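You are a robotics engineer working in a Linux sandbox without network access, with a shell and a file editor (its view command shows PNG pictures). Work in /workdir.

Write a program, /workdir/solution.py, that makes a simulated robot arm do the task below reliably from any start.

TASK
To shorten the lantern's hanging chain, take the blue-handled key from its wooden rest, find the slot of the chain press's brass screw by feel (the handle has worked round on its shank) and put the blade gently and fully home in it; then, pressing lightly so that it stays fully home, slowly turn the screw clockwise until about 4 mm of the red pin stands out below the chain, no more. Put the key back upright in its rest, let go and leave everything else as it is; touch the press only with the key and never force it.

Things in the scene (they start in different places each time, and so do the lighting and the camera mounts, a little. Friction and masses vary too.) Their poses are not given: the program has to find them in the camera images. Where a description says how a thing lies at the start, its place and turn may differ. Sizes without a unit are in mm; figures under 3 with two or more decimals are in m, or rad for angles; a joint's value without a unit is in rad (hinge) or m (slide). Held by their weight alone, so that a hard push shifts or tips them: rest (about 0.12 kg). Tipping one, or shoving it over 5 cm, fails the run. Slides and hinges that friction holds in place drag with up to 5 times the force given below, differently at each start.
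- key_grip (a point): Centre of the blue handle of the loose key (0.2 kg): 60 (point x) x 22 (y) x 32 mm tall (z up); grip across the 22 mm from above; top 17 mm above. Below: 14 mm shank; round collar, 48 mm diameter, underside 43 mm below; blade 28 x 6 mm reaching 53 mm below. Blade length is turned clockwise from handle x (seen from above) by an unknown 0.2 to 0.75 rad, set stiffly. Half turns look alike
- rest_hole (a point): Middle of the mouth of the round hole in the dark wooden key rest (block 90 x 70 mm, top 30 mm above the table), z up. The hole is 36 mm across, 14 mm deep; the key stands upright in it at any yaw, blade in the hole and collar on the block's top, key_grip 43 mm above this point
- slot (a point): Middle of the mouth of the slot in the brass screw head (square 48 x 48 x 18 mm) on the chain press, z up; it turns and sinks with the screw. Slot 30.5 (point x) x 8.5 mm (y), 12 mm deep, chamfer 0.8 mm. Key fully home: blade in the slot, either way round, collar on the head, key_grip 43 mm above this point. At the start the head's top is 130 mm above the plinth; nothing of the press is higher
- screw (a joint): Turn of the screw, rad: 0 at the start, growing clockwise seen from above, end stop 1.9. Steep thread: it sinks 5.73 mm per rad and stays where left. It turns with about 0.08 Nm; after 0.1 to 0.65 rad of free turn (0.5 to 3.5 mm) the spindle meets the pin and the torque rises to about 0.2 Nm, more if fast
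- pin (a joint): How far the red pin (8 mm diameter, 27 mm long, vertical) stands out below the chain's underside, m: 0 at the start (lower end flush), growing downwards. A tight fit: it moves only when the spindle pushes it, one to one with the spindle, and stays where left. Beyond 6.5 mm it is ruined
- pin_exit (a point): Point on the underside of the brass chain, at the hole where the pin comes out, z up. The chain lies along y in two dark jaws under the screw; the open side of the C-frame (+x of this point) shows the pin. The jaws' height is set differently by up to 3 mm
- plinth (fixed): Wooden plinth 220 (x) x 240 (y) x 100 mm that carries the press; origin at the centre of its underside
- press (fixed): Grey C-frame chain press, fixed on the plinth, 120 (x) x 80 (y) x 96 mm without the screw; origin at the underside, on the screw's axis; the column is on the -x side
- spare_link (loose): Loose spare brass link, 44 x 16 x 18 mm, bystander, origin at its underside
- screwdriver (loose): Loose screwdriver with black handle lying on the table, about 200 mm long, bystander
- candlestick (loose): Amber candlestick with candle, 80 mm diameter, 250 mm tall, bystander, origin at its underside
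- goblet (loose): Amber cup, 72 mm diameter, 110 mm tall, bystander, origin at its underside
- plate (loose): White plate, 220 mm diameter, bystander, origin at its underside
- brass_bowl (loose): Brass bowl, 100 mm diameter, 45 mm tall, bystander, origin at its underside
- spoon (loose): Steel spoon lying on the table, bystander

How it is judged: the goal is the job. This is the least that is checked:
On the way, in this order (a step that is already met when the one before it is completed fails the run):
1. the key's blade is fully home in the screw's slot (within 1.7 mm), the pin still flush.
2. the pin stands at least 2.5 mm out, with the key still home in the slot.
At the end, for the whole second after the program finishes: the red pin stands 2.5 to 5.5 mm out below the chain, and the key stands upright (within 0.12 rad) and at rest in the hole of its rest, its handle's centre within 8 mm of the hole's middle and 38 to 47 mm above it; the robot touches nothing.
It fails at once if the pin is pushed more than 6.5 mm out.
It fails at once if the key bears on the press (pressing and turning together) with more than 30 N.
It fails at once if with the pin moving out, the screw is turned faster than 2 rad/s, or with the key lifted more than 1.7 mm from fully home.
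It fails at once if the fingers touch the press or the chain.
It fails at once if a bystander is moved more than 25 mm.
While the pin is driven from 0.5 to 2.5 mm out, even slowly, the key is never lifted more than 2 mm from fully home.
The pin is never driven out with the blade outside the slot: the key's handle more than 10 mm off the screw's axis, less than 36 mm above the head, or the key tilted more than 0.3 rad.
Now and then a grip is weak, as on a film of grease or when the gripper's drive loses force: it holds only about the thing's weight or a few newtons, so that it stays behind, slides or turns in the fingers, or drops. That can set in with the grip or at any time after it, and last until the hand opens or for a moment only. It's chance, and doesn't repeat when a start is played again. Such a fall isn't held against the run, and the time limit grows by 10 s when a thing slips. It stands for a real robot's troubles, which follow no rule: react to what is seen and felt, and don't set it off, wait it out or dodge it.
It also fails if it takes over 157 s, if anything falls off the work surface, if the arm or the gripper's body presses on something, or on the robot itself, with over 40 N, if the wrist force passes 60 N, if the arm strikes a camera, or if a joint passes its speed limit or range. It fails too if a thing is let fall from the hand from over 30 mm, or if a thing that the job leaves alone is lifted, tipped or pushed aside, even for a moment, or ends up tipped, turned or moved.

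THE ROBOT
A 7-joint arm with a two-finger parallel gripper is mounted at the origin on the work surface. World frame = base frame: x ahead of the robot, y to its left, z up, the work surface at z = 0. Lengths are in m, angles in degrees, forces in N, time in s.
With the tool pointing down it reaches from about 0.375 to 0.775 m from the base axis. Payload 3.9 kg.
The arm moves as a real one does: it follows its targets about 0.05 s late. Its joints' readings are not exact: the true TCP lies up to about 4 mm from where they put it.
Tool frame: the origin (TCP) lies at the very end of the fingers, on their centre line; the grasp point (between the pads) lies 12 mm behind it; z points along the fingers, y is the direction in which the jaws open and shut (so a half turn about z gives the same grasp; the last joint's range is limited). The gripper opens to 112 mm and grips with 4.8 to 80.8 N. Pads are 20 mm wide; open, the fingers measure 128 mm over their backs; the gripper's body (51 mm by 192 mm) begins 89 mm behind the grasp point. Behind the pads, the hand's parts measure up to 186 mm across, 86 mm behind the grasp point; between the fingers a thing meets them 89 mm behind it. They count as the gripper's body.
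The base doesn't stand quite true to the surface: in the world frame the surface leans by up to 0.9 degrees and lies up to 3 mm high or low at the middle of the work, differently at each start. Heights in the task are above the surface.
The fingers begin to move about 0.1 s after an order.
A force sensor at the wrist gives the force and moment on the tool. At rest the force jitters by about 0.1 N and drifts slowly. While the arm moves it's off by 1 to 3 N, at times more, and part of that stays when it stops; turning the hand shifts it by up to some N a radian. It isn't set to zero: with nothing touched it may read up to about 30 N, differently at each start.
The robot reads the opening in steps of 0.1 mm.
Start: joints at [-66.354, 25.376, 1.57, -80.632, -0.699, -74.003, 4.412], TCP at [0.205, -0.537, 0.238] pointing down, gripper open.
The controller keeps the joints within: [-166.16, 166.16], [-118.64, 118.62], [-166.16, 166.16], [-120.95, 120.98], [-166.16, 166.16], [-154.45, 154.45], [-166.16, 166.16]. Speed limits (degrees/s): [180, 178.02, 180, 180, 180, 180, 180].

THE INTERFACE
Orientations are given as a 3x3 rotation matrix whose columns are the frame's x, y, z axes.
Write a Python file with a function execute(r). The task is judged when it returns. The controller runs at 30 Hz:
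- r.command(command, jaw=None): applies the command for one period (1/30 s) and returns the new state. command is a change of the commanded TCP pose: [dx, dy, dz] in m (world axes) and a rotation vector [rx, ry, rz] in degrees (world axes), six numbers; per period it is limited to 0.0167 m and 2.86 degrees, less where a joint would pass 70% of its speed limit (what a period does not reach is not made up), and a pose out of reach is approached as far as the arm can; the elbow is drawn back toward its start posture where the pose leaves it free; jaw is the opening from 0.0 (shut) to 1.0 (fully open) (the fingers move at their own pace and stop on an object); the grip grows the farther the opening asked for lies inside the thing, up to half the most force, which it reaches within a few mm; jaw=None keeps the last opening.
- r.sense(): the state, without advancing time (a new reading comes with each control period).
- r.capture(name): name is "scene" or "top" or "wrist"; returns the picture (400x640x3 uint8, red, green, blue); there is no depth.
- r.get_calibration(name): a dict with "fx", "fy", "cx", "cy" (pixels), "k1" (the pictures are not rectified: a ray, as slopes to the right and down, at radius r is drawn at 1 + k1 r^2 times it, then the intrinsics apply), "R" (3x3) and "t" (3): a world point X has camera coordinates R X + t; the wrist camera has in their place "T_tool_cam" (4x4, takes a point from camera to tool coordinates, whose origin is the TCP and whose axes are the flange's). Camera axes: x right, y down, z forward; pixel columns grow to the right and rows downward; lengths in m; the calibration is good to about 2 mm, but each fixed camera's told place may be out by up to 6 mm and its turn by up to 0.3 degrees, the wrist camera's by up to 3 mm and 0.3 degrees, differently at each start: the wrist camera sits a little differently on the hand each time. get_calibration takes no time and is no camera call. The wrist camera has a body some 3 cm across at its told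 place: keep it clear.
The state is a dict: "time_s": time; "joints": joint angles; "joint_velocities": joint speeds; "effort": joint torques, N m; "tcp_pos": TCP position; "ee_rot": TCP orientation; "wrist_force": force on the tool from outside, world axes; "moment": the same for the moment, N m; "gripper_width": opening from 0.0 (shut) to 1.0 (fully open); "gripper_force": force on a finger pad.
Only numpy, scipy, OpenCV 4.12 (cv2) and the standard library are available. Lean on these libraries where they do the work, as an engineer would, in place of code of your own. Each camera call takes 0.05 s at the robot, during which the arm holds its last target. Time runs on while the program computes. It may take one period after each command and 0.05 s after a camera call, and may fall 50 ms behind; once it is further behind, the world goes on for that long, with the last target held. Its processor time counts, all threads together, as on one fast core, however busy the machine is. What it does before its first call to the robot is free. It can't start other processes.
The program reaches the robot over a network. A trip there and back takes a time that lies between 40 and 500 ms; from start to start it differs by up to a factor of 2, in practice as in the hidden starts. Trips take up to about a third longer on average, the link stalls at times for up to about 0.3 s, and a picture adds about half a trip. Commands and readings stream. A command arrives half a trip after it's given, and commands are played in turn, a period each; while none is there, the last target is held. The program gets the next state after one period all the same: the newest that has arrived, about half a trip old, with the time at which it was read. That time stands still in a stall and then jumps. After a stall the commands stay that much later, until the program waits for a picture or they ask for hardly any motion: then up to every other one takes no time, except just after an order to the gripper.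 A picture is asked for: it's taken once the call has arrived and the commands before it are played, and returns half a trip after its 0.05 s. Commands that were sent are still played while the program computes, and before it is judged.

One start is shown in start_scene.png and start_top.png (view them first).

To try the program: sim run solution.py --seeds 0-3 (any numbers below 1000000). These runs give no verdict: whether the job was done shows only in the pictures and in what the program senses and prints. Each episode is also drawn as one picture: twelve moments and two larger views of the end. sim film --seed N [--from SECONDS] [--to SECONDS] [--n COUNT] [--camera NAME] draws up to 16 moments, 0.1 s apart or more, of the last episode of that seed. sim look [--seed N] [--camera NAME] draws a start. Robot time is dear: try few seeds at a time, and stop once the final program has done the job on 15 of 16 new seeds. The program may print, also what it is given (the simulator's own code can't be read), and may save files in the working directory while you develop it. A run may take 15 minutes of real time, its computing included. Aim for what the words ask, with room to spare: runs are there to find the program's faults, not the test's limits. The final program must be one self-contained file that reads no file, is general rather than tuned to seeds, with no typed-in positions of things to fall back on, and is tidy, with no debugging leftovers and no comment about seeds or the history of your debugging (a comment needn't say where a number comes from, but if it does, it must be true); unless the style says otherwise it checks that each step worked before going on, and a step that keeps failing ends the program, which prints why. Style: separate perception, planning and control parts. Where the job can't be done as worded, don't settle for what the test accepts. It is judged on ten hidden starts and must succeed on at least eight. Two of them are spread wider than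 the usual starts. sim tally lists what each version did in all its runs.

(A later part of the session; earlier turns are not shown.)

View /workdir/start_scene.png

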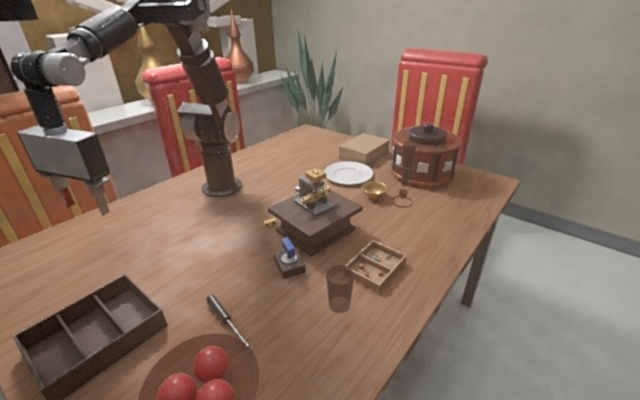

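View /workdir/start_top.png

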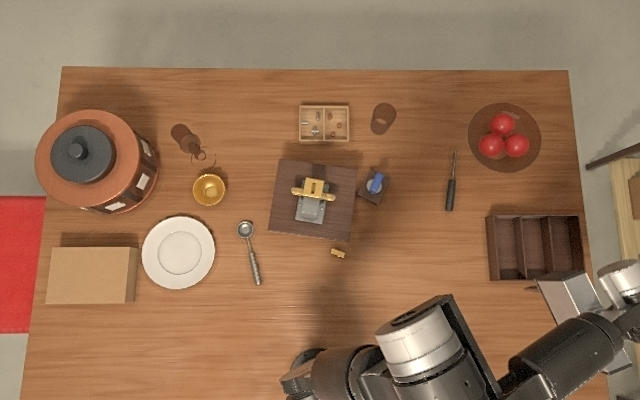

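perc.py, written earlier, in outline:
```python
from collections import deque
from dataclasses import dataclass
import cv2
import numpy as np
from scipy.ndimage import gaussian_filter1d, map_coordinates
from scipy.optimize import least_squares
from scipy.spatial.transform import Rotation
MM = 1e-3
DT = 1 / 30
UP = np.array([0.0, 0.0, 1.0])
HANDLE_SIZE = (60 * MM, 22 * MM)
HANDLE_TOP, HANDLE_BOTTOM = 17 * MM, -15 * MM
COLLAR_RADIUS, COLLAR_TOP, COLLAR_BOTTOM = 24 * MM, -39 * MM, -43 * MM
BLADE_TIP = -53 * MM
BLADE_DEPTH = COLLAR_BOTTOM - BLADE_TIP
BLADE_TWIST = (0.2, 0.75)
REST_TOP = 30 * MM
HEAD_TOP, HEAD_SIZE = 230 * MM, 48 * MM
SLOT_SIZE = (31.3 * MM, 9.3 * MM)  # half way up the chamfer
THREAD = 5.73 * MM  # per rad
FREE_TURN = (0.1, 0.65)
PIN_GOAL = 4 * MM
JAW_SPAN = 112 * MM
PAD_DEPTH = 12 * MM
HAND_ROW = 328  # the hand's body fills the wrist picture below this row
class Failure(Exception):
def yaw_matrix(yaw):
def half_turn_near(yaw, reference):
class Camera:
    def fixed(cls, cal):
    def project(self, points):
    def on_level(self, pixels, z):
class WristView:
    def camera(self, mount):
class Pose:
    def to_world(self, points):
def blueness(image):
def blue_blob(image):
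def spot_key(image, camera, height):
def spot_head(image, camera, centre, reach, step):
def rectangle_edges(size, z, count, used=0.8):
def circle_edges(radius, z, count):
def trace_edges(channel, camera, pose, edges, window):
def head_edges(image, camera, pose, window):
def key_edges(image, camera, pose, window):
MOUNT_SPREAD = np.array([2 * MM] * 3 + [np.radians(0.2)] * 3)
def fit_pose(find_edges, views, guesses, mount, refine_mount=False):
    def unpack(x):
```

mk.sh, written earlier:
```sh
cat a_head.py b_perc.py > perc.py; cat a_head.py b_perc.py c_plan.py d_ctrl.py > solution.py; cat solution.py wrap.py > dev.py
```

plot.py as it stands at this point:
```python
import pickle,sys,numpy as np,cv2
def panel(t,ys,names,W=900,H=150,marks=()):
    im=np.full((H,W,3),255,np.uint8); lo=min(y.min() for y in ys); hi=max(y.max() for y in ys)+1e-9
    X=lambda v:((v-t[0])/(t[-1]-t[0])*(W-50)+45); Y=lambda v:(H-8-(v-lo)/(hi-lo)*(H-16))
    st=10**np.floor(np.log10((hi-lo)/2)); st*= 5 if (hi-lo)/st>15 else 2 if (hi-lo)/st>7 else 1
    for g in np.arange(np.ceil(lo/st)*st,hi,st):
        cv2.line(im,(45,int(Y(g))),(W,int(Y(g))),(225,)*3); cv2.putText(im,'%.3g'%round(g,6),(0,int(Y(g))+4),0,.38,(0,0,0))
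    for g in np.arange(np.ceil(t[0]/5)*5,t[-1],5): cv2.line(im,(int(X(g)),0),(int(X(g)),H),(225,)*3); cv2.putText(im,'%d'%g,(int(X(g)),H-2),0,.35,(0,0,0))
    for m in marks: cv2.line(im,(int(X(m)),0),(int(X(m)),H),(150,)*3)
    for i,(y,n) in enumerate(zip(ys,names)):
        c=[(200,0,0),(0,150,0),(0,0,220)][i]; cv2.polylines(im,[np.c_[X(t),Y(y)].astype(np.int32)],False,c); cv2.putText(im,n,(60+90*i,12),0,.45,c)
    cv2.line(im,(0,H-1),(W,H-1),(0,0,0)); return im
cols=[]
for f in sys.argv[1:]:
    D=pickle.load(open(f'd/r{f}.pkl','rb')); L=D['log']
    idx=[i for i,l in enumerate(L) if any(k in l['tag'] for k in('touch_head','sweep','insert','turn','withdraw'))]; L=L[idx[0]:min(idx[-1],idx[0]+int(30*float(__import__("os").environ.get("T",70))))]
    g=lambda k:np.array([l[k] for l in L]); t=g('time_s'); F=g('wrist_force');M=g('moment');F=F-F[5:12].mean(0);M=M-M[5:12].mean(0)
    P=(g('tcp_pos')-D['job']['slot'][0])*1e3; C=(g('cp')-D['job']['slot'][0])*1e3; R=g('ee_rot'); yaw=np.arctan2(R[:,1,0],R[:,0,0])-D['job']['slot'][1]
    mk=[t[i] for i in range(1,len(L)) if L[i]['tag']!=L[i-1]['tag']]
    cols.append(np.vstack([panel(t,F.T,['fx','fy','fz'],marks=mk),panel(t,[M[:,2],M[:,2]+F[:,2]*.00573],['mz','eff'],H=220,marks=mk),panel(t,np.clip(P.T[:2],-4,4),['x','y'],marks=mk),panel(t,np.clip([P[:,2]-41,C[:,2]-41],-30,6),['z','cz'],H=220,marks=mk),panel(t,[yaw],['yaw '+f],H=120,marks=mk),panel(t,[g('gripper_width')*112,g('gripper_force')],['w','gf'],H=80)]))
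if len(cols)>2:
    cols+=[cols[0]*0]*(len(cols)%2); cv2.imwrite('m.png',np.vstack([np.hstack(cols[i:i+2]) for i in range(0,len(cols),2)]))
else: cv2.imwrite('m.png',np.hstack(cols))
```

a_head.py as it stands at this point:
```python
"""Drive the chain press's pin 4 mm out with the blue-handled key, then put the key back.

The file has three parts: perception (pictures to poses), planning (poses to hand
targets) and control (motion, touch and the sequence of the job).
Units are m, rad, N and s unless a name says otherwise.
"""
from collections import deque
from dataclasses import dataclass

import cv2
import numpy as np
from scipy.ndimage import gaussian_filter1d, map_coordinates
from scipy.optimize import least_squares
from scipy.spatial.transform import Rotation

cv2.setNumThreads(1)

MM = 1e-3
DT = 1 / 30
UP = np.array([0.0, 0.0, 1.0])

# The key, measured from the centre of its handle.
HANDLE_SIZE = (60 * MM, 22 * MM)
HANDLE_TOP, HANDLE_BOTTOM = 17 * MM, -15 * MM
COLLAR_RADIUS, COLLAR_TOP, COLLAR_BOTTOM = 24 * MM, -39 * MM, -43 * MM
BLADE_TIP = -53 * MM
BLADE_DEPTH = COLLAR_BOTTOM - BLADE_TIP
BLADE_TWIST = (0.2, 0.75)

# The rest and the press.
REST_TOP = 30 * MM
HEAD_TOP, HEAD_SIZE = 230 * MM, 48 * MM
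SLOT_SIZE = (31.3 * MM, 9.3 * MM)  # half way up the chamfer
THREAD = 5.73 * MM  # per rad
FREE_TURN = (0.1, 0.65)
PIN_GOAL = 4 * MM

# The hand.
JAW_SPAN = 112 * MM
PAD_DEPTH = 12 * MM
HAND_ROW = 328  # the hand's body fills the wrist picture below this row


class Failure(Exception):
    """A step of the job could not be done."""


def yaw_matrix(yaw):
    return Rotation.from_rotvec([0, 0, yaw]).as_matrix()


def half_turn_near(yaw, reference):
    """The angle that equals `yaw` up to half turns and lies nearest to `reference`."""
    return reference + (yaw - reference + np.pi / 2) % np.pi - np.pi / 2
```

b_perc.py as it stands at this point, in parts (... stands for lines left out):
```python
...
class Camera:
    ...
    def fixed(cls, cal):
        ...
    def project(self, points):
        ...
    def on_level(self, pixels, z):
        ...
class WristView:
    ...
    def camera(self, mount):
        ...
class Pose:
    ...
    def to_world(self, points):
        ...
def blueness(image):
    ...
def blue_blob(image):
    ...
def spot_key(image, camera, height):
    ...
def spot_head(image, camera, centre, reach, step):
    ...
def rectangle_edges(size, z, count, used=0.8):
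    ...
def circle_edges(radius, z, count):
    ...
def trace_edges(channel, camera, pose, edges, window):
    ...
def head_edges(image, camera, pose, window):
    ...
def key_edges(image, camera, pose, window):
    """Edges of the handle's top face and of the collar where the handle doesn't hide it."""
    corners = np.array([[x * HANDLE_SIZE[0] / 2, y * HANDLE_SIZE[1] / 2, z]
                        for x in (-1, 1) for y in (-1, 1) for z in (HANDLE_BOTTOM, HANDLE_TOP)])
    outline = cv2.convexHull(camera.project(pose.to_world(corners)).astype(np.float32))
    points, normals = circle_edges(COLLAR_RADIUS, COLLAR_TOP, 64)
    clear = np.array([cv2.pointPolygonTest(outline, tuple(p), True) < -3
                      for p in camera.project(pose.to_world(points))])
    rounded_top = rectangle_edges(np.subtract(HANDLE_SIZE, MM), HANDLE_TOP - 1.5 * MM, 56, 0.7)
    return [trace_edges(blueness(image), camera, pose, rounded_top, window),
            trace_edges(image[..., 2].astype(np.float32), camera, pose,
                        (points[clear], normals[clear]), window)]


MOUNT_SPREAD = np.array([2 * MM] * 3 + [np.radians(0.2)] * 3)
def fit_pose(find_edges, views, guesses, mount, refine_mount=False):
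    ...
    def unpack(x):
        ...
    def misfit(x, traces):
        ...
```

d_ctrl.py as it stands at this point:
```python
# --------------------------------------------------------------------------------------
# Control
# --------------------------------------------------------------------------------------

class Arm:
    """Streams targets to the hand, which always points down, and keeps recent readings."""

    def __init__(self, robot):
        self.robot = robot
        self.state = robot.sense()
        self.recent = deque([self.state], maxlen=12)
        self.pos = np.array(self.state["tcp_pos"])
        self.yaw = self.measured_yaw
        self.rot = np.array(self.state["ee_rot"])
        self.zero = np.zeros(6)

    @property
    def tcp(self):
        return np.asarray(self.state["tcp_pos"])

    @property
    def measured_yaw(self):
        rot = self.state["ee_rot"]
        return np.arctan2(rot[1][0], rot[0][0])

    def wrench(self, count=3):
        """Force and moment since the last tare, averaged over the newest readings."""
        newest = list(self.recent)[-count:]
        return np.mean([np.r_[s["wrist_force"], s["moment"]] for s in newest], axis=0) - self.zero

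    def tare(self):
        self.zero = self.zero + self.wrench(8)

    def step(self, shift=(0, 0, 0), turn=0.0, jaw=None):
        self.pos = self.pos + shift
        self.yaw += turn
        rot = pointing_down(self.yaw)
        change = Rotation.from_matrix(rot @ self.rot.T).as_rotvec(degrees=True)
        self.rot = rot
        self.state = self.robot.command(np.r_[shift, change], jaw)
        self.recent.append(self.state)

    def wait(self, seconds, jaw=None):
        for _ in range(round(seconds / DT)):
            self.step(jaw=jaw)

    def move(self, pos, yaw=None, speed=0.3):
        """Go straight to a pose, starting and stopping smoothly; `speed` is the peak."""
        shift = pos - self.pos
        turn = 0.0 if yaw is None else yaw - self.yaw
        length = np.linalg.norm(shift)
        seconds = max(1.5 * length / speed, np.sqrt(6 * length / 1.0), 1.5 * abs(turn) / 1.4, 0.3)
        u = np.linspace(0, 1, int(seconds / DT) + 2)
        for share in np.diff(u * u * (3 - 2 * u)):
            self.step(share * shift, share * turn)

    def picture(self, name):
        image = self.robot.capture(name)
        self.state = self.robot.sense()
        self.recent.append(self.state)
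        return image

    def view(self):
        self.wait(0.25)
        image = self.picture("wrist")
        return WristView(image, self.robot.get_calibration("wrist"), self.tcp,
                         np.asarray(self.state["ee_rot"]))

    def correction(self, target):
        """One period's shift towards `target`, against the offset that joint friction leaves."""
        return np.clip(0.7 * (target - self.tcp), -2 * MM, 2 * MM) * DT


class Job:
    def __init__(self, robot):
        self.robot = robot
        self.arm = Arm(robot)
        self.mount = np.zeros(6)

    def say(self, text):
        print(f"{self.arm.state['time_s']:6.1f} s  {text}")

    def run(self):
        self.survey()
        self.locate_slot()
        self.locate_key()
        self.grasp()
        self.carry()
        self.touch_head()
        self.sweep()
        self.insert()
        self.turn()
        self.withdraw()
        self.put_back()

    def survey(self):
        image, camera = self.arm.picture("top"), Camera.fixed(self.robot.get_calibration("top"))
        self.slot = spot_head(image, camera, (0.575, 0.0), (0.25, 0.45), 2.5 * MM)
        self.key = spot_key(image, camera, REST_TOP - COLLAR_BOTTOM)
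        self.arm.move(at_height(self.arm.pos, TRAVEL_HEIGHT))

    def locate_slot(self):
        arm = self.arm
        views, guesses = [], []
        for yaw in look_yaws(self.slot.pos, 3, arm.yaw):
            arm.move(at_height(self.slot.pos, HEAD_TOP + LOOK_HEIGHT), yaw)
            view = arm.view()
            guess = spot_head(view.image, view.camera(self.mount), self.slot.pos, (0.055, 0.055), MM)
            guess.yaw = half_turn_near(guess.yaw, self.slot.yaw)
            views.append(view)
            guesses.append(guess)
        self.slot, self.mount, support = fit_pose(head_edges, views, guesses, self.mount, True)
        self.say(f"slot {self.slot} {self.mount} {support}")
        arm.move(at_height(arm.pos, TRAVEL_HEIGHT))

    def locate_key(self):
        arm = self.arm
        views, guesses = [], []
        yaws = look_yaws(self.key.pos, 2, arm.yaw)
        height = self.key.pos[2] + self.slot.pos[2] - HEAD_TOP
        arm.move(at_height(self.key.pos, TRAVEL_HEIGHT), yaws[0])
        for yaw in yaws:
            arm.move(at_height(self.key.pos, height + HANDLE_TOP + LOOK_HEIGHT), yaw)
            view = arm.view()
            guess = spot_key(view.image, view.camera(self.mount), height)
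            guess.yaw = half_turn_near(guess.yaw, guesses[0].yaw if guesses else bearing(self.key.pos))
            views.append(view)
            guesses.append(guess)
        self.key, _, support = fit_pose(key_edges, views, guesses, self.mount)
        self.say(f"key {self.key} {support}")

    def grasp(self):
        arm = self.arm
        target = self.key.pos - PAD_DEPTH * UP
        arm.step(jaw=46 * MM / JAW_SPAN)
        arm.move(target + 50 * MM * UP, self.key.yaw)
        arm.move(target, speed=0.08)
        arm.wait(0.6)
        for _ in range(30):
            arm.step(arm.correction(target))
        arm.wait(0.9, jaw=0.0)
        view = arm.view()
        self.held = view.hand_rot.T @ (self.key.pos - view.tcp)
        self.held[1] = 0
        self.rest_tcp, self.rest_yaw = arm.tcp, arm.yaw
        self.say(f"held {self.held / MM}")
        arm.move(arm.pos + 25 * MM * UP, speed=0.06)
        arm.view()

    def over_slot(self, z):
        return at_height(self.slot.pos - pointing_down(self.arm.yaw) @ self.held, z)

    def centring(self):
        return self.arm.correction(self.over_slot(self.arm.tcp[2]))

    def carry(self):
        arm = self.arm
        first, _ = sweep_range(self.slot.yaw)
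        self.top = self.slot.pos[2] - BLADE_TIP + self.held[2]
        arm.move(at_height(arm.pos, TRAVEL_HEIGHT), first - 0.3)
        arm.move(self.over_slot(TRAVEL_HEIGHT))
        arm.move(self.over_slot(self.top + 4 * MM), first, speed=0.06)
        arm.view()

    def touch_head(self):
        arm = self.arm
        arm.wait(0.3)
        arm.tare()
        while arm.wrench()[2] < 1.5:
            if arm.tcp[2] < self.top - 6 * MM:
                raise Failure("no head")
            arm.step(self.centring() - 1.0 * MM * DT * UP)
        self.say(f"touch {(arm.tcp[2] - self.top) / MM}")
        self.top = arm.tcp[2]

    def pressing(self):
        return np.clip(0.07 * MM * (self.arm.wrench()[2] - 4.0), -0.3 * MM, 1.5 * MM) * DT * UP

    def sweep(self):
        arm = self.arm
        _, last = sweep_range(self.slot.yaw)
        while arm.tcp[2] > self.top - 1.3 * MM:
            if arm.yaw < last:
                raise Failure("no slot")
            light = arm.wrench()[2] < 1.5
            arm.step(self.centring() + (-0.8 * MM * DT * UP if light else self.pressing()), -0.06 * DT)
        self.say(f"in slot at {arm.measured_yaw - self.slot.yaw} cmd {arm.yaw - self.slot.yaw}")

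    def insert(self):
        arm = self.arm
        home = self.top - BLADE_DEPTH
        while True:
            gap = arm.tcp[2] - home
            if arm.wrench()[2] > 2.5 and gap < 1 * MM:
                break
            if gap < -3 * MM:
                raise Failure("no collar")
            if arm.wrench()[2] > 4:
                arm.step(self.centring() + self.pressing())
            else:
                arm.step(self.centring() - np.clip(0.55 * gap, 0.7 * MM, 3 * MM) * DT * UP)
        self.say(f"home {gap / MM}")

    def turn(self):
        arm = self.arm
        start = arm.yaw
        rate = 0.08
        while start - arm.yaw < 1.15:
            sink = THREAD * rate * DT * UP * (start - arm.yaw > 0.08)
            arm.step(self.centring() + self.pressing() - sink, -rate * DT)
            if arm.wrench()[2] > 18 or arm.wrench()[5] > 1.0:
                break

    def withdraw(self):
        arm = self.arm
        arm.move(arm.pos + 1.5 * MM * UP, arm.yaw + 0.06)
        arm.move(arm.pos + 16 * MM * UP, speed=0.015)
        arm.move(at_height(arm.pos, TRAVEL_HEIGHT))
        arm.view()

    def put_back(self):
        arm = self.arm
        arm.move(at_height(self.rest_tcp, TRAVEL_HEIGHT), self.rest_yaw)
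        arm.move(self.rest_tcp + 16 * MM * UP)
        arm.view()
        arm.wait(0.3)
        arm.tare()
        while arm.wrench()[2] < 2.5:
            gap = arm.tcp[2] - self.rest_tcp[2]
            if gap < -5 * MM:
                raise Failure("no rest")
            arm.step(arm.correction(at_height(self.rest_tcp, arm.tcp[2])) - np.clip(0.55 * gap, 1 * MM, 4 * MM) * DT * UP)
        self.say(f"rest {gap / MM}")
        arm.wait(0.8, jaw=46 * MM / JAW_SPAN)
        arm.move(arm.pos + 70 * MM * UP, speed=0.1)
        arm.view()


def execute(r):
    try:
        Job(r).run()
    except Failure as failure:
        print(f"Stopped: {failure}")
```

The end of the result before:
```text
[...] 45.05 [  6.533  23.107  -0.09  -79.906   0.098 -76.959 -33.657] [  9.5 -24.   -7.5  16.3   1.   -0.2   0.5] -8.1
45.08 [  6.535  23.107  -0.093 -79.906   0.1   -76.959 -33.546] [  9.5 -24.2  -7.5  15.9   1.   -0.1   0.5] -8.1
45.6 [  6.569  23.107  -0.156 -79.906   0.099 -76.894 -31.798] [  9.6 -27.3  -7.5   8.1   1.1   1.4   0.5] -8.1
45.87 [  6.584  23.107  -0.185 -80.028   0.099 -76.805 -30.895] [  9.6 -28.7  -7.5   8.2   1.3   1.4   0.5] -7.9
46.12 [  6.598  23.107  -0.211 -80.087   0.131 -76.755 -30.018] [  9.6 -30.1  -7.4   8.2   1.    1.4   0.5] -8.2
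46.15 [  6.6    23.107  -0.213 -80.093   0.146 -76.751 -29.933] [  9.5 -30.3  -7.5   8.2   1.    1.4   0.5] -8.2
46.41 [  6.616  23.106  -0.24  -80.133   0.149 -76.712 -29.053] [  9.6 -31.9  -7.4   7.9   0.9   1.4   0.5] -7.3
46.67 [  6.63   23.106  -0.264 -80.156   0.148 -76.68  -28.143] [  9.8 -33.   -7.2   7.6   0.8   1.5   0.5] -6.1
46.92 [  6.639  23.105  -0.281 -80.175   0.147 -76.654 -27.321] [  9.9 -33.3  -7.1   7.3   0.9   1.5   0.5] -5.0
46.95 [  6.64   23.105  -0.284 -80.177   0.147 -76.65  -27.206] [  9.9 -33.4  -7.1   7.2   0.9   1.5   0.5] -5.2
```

```bash
cd /workdir; sed -n '1,15p' id1.py > kin.py; sed -i '/^Ds=/d;/^L=/d;/^Q=/d' kin.py; sed -i '/^import itertools/,$d' kin.py; cat >> kin.py <<'E'
x,sg=pickle.load(open('d/kin.pkl','rb'))
E
cat > id2.py <<'E'
from kin import *
exec(open('plot.py').read().split('cols=[]')[0])
D=pickle.load(open('d/r34782.pkl','rb')); L=D['log']; d=16
idx=np.array([i for i,l in enumerate(L) if any(k in l['tag'] for k in('touch_head','sweep','insert'))][40:-5])
g=lambda k:np.array([l[k] for l in L])
q=np.radians(g('joints')); J=fk(q,x,sg,True); tau=g('effort');P=g('tcp_pos');C=g('cp');R=g('ee_rot');t=g('time_s')
E=[]
for i in idx:
    e=np.r_[C[i-d]-P[i],np.cross(R[i][:,2],[0,0,-1])[:2]]; E.append(np.linalg.solve(J[i][:5][:,[0,1,3,4,5]],e[:5]))
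E=np.degrees(E); qd=np.degrees(q[idx]); qd-=qd[0]
rows=[]
for k,j in enumerate([0,1,3,4,5]):
    rows.append(np.hstack([panel(t[idx],[qd[:,j],qd[:,j]+E[:,k]],['q%d'%(j+1),'tgt'],W=600,H=200),panel(t[idx],[E[:,k]],['err'],W=600,H=200),panel(t[idx],[tau[idx,j]],['tau'],W=600,H=200)]))
rows.append(np.hstack([panel(t[idx],[C[idx,k]*1e3,P[idx,k]*1e3],['c','p'],W=600,H=200) for k in range(3)]))
cv2.imwrite('m.png',np.vstack(rows))
E
python3 id2.py
```

View /workdir/m.png

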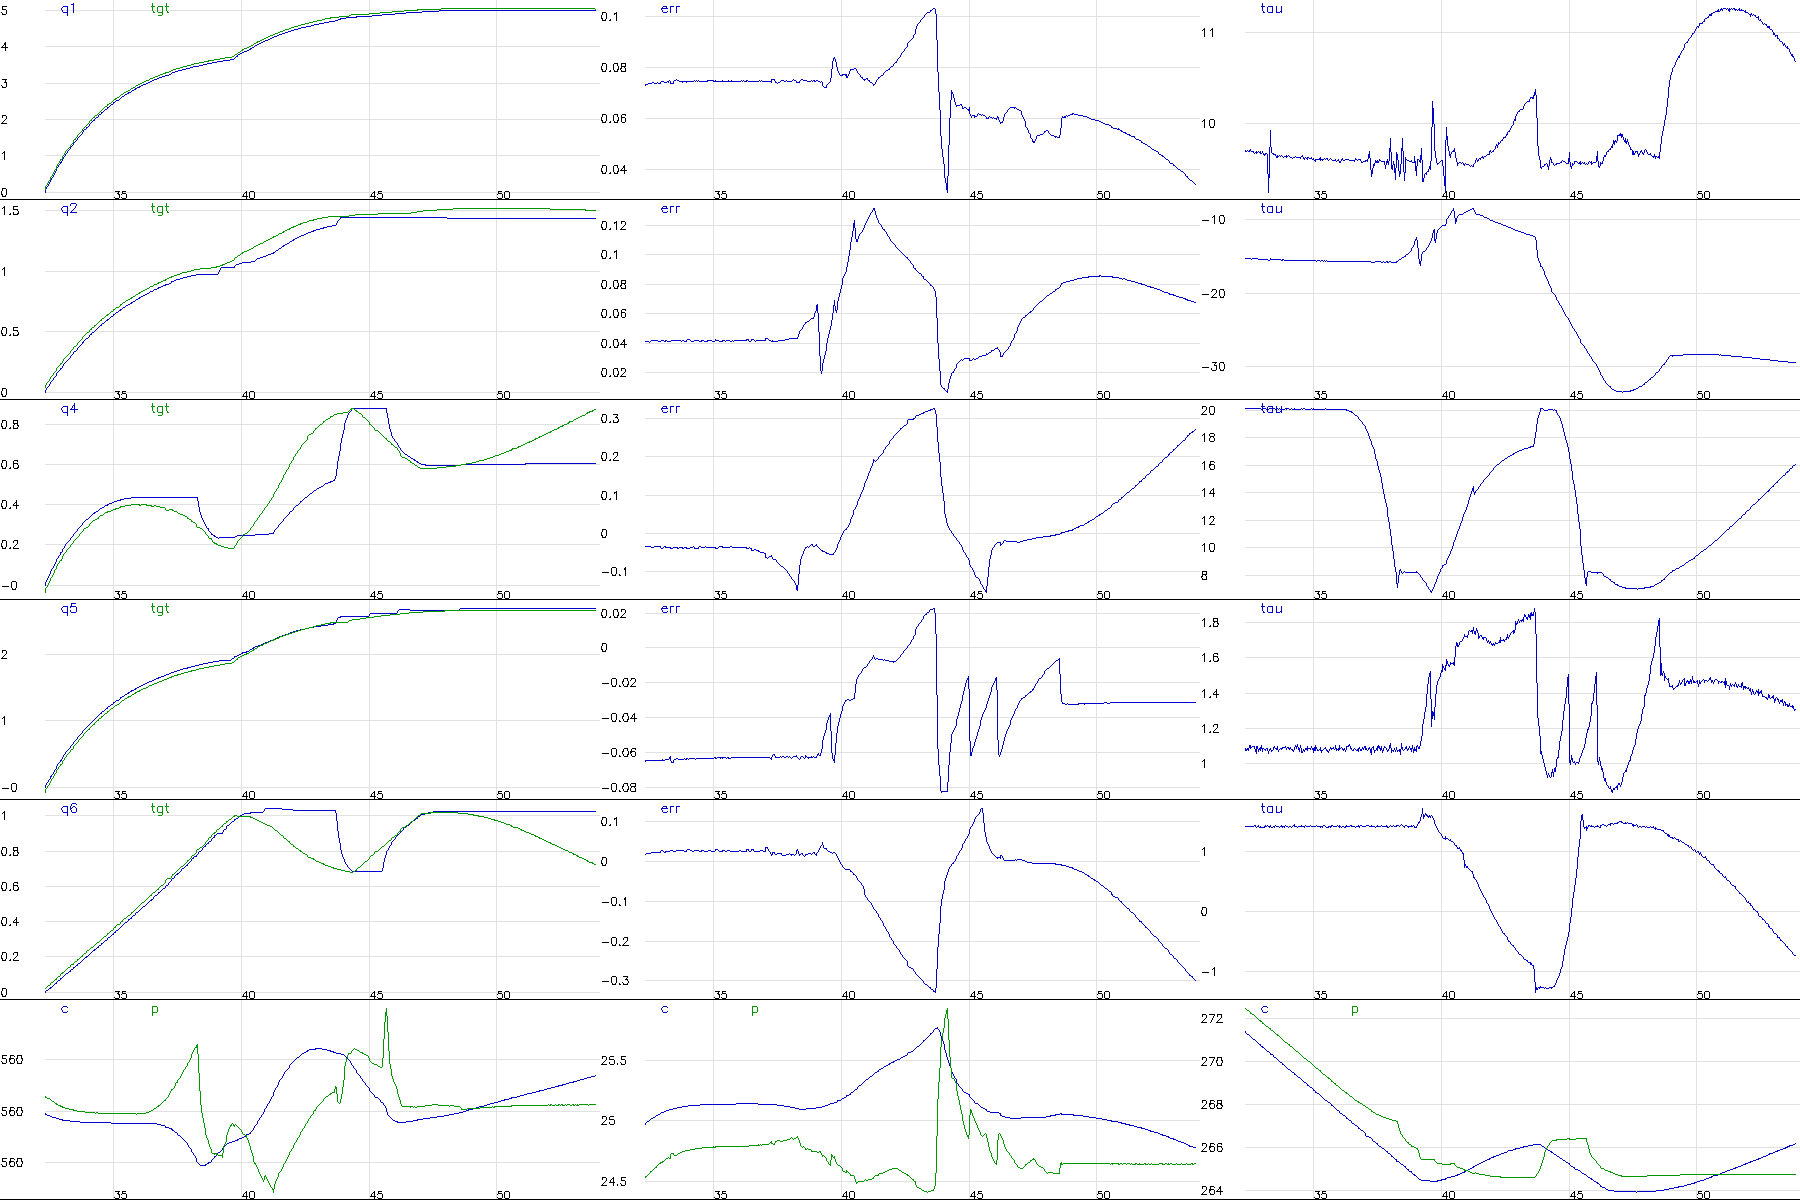

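```bash
cd /workdir; cat > exp.py <<'E'

_step=Arm.step
Arm.dith=0.; Arm.off=np.zeros(6); Arm.n=0
def step(self, shift=(0,0,0), turn=0.0, jaw=None):
    self.pos=self.pos+shift; self.yaw+=turn; self.n+=1
    B=yaw_matrix(bearing(self.pos))
    d=np.radians([.1,.2,.17,.17,.16,-.16,0.1])
    J=np.array([[0,-0.0042,0.0481,0.4297,-0.0609,0.3475,0],[0.5601,0,0.5242,0.0439,0.338,0.0524,0],[0,-0.5606,-0.0252,0.3784,-0.0449,0,0],[0,-0.0294,0.369,0.1397,0.9661,0.1491,0],[0,0.9996,0.0109,-0.9892,0.1459,-0.9888,0],[1,0,0.9294,-0.0439,-0.213,0,-1]])
    v=J@d*self.dith*(-1)**self.n; off=np.r_[B@v[:3],B@v[3:]]
    rot=Rotation.from_rotvec(off[3:]).as_matrix()@pointing_down(self.yaw)
    change=Rotation.from_matrix(rot@self.rot.T).as_rotvec(degrees=True); self.rot=rot
    self.state=self.robot.command(np.r_[shift+off[:3]-self.off[:3],change],jaw); self.off=off
    self.recent.append(self.state)
Arm.step=step
def touch_head(self):
    arm=self.arm
    arm.move(arm.pos,arm.yaw+.6); arm.wait(3); arm.tare()
    for dith in (.6,1.,1.5):
        arm.dith=dith; arm.wait(1.)
        while arm.wrench(4)[2]<1.5: arm.step(-1.*MM*DT*UP)
        arm.wait(1.5)
        for s in (-1,1):
            for i in range(45): arm.step(s*.4*MM*DT*UP)
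        for i in range(90):
            arm.step(turn=-.06*DT)
            if arm.wrench(4)[2]>18: break
        arm.wait(2)
        for i in range(60): arm.step(2*MM*DT*UP,.08*DT)
        arm.dith=0
    raise Failure('done')
Job.touch_head=touch_head
E
cat solution.py exp.py wrap.py > dev2.py; sim run dev2.py --seeds 1; sed -i "s/C=(g('cp')-D\['job'\]\['slot'\]\[0\])\*1e3;/C=(g('cp')-D['job']['slot'][0])*1e3; C[1:]=(C[1:]+C[:-1])\/2;/" plot.py; W=1; sed -i 's/W=900/W=1800\/\/min(2,len(sys.argv)-1)/' plot.py; python3 plot.py 34782
```

View /workdir/m.png

```text
seed 1: ran (91.1 s, 0.12 s of it while the program computed)
  peaks (forces smoothed over 0.04 s; joint_speed as a share of its limit): {'wrist_N': 19.04, 'joint_speed': 0.43}
  printed:
      10.7 s  slot Pose(pos=array([0.5598, 0.0245, 0.2269]), yaw=np.float64(0.0793193119872941)) [ 0.0006  0.0022  0.     -0.0011  0.0012 -0.0002] 74.66666666666667
      18.6 s  key Pose(pos=array([ 0.588 , -0.1677,  0.0667]), yaw=np.float64(0.16382988483497393)) 52.0
      25.3 s  held [ -0.3999   0.     -11.5021]
    Stopped: done
    log 34782
seed 1 drawn, picture: /workdir/pics/film_8_1.png
1 run
```

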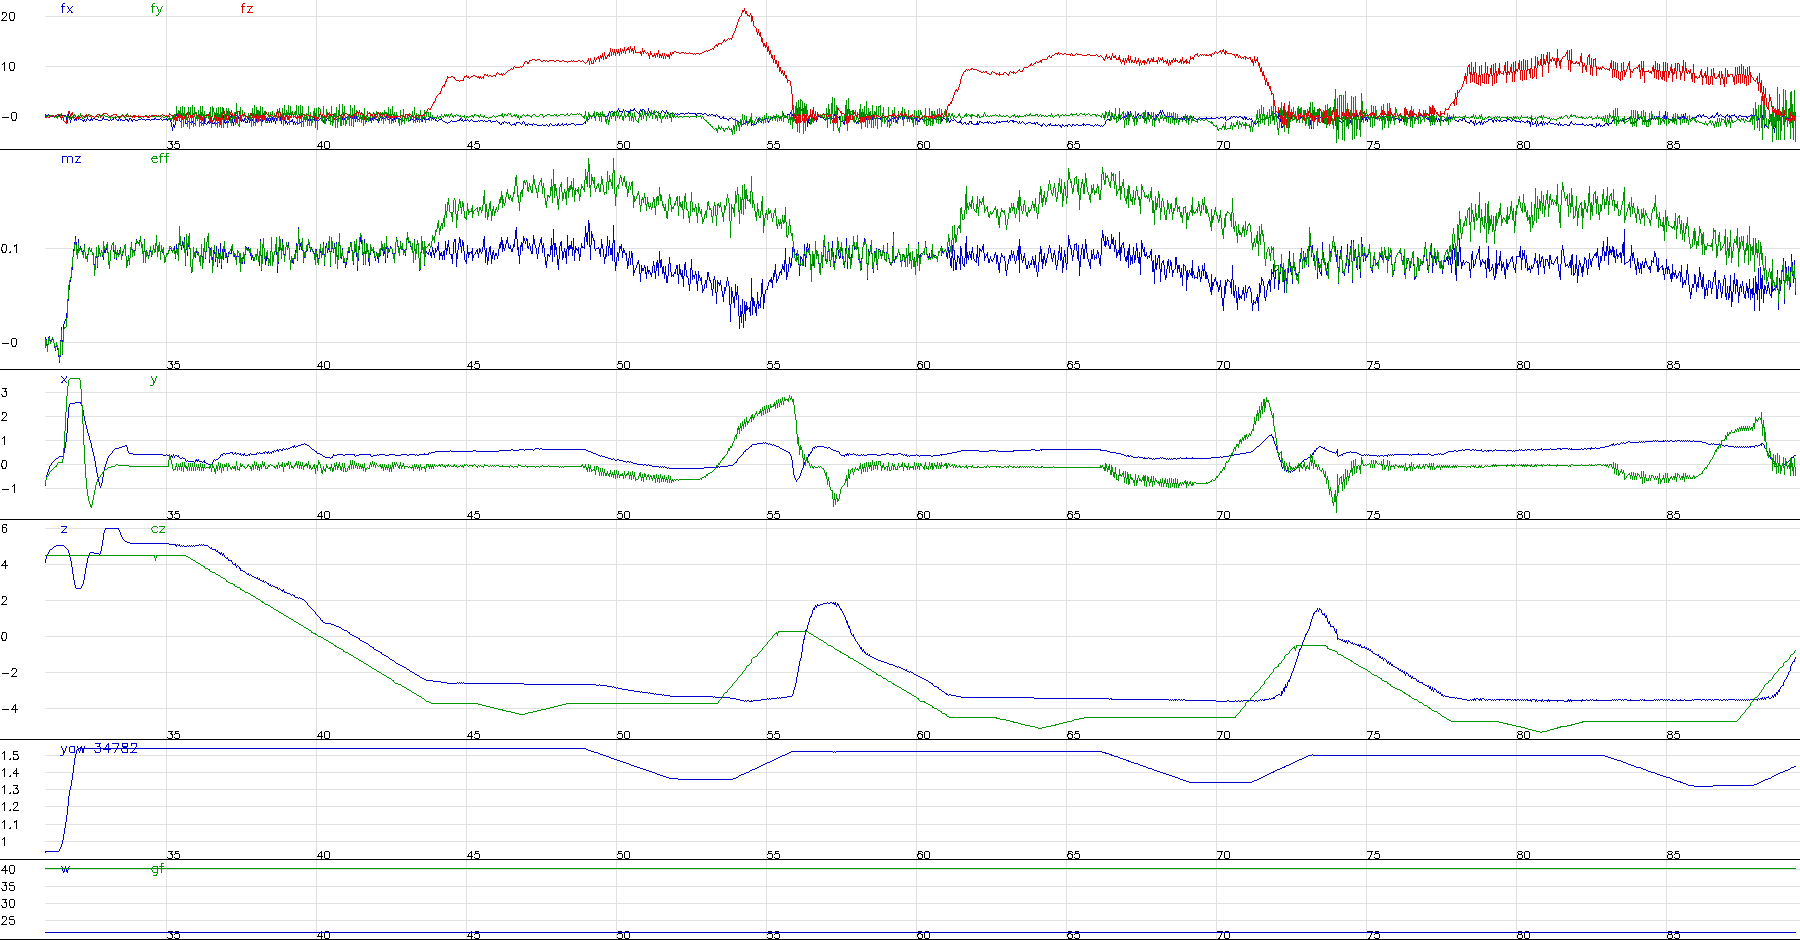

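```bash
cd /workdir; cat > t4.py <<'E'
from perc import *
import perc,pickle,sys
np.set_printoptions(precision=2,suppress=True,linewidth=160)
tiles=[]
for f in sys.argv[1:]:
    D=pickle.load(open(f'd/r{f}.pkl','rb')); m=D['job']['mount']; k=Pose(*D['job']['key']); h=Pose(*D['job']['slot'])
    get=lambda t:[WristView(p[1],D['cal']['wrist'],p[2]['tcp_pos'],p[2]['ee_rot']) for p in D['pics'] if p[0]=='wrist' and t in p[3]]
    V=get('locate_key')[:2]
    for name,sel in (('handle',0),('collar',1)):
        P,_,n=fit_pose(lambda *a:[key_edges(*a)[sel]],V,[k,k],m); print(name,(P.pos-k.pos)*1e3,n,np.median(fit_pose.dbg[1]).round(2),np.std(fit_pose.dbg[1]).round(2))
    H=get('locate_slot')[:3]
    for name,sel in (('sq',0),('slot',1)):
        P,_,n=fit_pose(lambda *a:[head_edges(*a)[sel]],H,[h]*3,m); print(name,(P.pos-h.pos)*1e3,n,np.median(fit_pose.dbg[1]).round(2),np.std(fit_pose.dbg[1]).round(2))
    for v in H: P,_,n=fit_pose(head_edges,[v],[h],m); print(' single',(P.pos-h.pos)*1e3,n)
    fit_pose(key_edges,V,[k,k],m)
    for v,tr in zip(V+get('grasp')[:1],fit_pose.dbg[0]+[None]):
        c=v.camera(m); u0,v0=(c.project(k.pos)-[60,60 if tr else 90]).astype(int)
        im=cv2.resize(v.image[v0:v0+120,u0:u0+120,::-1],None,fx=5,fy=5,interpolation=cv2.INTER_CUBIC)
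        pts=np.vstack([circle_edges(COLLAR_RADIUS,COLLAR_TOP,64)[0],rectangle_edges(HANDLE_SIZE,HANDLE_TOP,56,1)[0]])
        for a in c.project(k.to_world(pts)): cv2.circle(im,tuple(((a-[u0,v0]+.5)*5).astype(int)),1,(0,255,0),-1)
        if tr:
            for b in tr[1]: cv2.circle(im,tuple(((b-[u0,v0]+.5)*5).astype(int)),1,(0,0,255),-1)
        tiles.append(im)
cv2.imwrite('m.png',np.vstack([np.hstack(tiles[i:i+3]) for i in range(0,len(tiles),3)][:2]))
E
python3 t4.py 11420 34782
```

View /workdir/m.png

```text
handle [-0.25  0.04 -0.16] 35.5 -0.39 0.54
collar [-0.22  0.18  1.89] 9.5 -0.52 1.12
sq [ 0.03 -0.29  0.04] 39.0 -0.0 0.98
slot [ 0.08  0.14 -0.11] 21.0 -0.0 0.46
 single [ 0.33 -0.29  0.95] 50.0
 single [-0.61 -0.15 -1.17] 60.0
 single [-0.02  0.14  0.18] 57.0
handle [ 0.12 -0.05 -0.25] 41.5 -0.24 0.59
collar [-0.67  0.03  5.48] 23.5 -0.01 0.37
sq [-0.06 -0.04  0.24] 54.333333333333336 -0.07 0.53
slot [ 0.36  0.12 -0.22] 22.0 -0.03 0.48
 single [ 0.24  0.43 -1.68] 68.0
 single [-0.21  0.19 -1.02] 90.0
 single [ 0.79 -1.52 -4.83] 51.0
```

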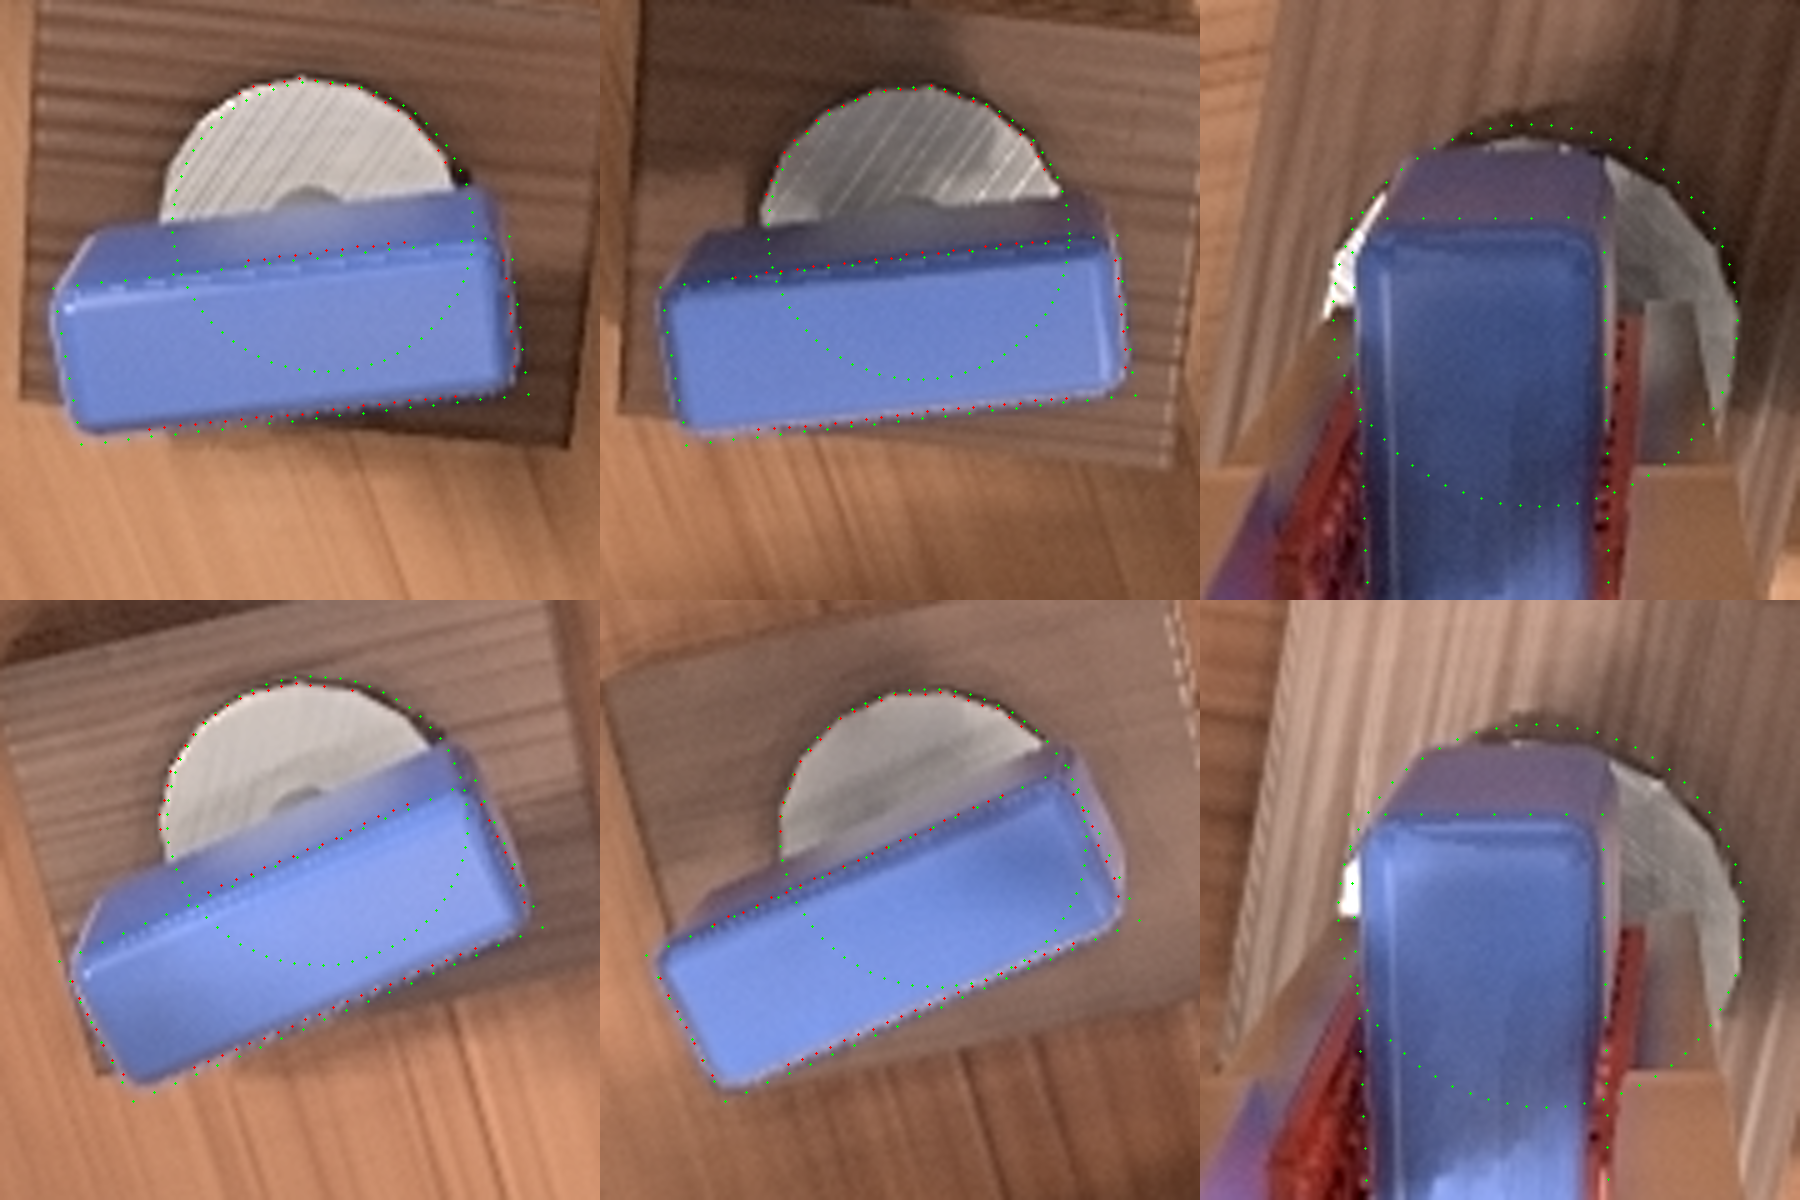

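```bash
cd /workdir; python3 - <<'E'
import re
s=open('a_head.py').read(); s=s.replace('24 * MM, -39 * MM, -43 * MM','24 * MM, -38 * MM, -43 * MM'); open('a_head.py','w').write(s)
s=open('b_perc.py').read(); s=s.replace('HANDLE_TOP - 1.5 * MM','HANDLE_TOP - 3.5 * MM'); open('b_perc.py','w').write(s)
s=open('d_ctrl.py').read()
a=s.index('    def over_slot'); b=s.index('    def withdraw')
s=s[:a]+'''    def over_slot(self, z, yaw):
        return at_height(self.slot.pos - pointing_down(yaw) @ self.held, z)

    def carry(self):
        arm = self.arm
        first = self.slot.yaw + 0.25
        self.top = self.slot.pos[2] - BLADE_TIP + self.held[2]
        arm.move(at_height(arm.pos, TRAVEL_HEIGHT), first - 0.1)
        arm.move(self.over_slot(TRAVEL_HEIGHT, first))
        arm.move(self.over_slot(self.top + 4 * MM, first), first, speed=0.06)
        arm.view()
        arm.wait(0.3)
        arm.tare()

    def descend(self, expected, limit, force=1.5, slow=0.6 * MM):
        arm = self.arm
        while arm.wrench(2)[2] < force:
            if arm.tcp[2] < limit:
                return False
            arm.step(-np.clip(0.6 * (arm.tcp[2] - expected), slow, 3 * MM) * DT * UP)
        return True

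    def sweep(self):
        arm = self.arm
        known = False
        bias = None
        for twist in (0.25, 0.36, 0.47, 0.58, 0.69):
            yaw = self.slot.yaw + twist
            if known:
                arm.move(at_height(arm.pos, self.top + 2.5 * MM))
                arm.move(self.over_slot(arm.pos[2], yaw), yaw)
                arm.wait(0.7)
            if not self.descend(self.top + (0 if known else 1 * MM), self.top - (1.3 * MM if known else 3.5 * MM)):
                self.say(f"in at {twist}")
                return
            arm.wait(0.7)
            self.say(f"probe {twist} z {(arm.tcp[2] - self.top) / MM:.2f} xy {(arm.tcp - self.over_slot(0, yaw))[:2] / MM} {arm.wrench(6)}")
            if not known:
                self.top, known = arm.tcp[2], True
        raise Failure("no slot")

    def insert(self):
        arm = self.arm
        home = self.top - BLADE_DEPTH
        self.descend(home, home - 4 * MM, 2.5, 0.4 * MM)
        arm.view()
        self.say(f"home {(arm.tcp[2] - home) / MM} {arm.wrench()}")
        if arm.tcp[2] - home > 3 * MM:
            raise Failure("not home")

    def turn(self):
        arm = self.arm
        start = arm.yaw
        t = lag = 0.0
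        while start - arm.yaw < 1.15:
            t += DT
            rate = 0.06 * min(1, t / 3)
            d = (rate * np.exp(-t / 8) - lag) * DT / 2.3
            lag += d
            sink = THREAD * rate * np.clip((start - arm.yaw - 0.05) / 0.1, 0, 1)
            rise = np.clip(0.05 * MM * (arm.wrench()[2] - 6) - sink, -1 * MM, 0.3 * MM)
            arm.step(rise * DT * UP - 0.043 * d * yaw_matrix(bearing(arm.pos))[:, 0], -rate * DT)
            if arm.wrench()[2] > 20 or arm.wrench()[5] > 0.7:
                break

'''+s[b:]
s=s.replace("        self.touch_head()\n","").replace("arm.yaw + 0.06)","arm.yaw + 0.03)")
s=s.replace('''        arm.wait(0.6)
        for _ in range(30):
            arm.step(arm.correction(target))
''','''        arm.wait(0.5)
''').replace("arm.correction(at_height(self.rest_tcp, arm.tcp[2])) - np","-np")
s=s.replace("self.key, _, support = fit_pose(key_edges, views, guesses, self.mount)","self.key, _, support = fit_pose(key_edges, views, guesses, self.mount)")
open('d_ctrl.py','w').write(s)
E
sh mk.sh; sim run dev.py --seeds 0-1;  python3 plot.py 11420 34782
```

View /workdir/m.png

```text
seed 0: ran (59.58 s, 0.11 s of it while the program computed)
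  peaks (forces smoothed over 0.04 s; joint_speed as a share of its limit): {'wrist_N': 10.01, 'joint_speed': 0.43}
  printed:
      11.7 s  slot Pose(pos=array([0.4955, 0.0838, 0.2275]), yaw=np.float64(-0.015558948449648651)) [ 0.0017 -0.0002 -0.0001 -0.      0.0034  0.    ] 52.0
      20.3 s  key Pose(pos=array([ 0.5565, -0.1769,  0.067 ]), yaw=np.float64(-0.18460194277370984)) 43.0
      25.9 s  held [ -0.5218   0.     -11.3773]
      41.6 s  probe 0.25 z -1.66 xy [ 0.4927 -0.2926] [-1.209   0.5273  6.8046  0.0562  0.3423  0.0022]
      46.4 s  probe 0.36 z -0.03 xy [ 0.3458 -0.413 ] [-0.9652  0.1635  7.8495  0.0634  0.1925 -0.0033]
      51.2 s  probe 0.47 z -0.07 xy [ 0.3004 -0.3427] [-0.5395 -0.4379  7.1794 -0.0719  0.1099 -0.014 ]
      53.3 s  probe 0.58 z 0.67 xy [-0.8222  0.9791] [ 0.1376 -0.5827 -0.2044 -0.0074 -0.0828 -0.0306]
      57.7 s  probe 0.69 z -0.65 xy [ 0.0386 -0.523 ] [-0.3458 -0.9257  0.1195 -0.1368 -0.0673 -0.0418]
    Stopped: no slot
    log 11420
seed 1: ran (97.37 s, 0.16 s of it while the program computed)
  peaks (forces smoothed over 0.04 s; joint_speed as a share of its limit): {'wrist_N': 10.4, 'joint_speed': 0.43}
  printed:
      10.7 s  slot Pose(pos=array([0.5598, 0.0245, 0.2269]), yaw=np.float64(0.0793193119872941)) [ 0.0006  0.0022  0.     -0.0011  0.0012 -0.0002] 74.66666666666667
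      18.6 s  key Pose(pos=array([ 0.5878, -0.1677,  0.0688]), yaw=np.float64(0.16247106694096414)) 57.0
      24.2 s  held [ -0.315    0.     -11.4016]
      38.3 s  probe 0.25 z -1.17 xy [ 0.2176 -0.3926] [-0.0782  0.6731  8.5444  0.1646  0.0258  0.0026]
      40.4 s  probe 0.36 z -0.01 xy [-0.4291  2.0367] [-1.1187 -0.5184  7.2401 -0.1601  0.2273  0.002 ]
      45.0 s  probe 0.47 z -0.21 xy [ 0.2173 -0.3963] [-0.7259  0.3056  7.6016  0.0471  0.1398 -0.0062]
      47.1 s  probe 0.58 z -0.01 xy [-0.3918  2.1871] [-1.0359 -0.3246  8.1929 -0.1531  0.1891  0.0062]
      52.7 s  in at 0.69
      58.7 s  home 0.13369376255978338 [-1.1143  0.8904  5.1528  0.1568  0.2338  0.0267]
      93.0 s  rest -0.14382198451530492
    log 34782
seed 0 drawn, picture: /workdir/pics/film_10_0.png
seed 1 drawn, picture: /workdir/pics/film_10_1.png
2 run
```

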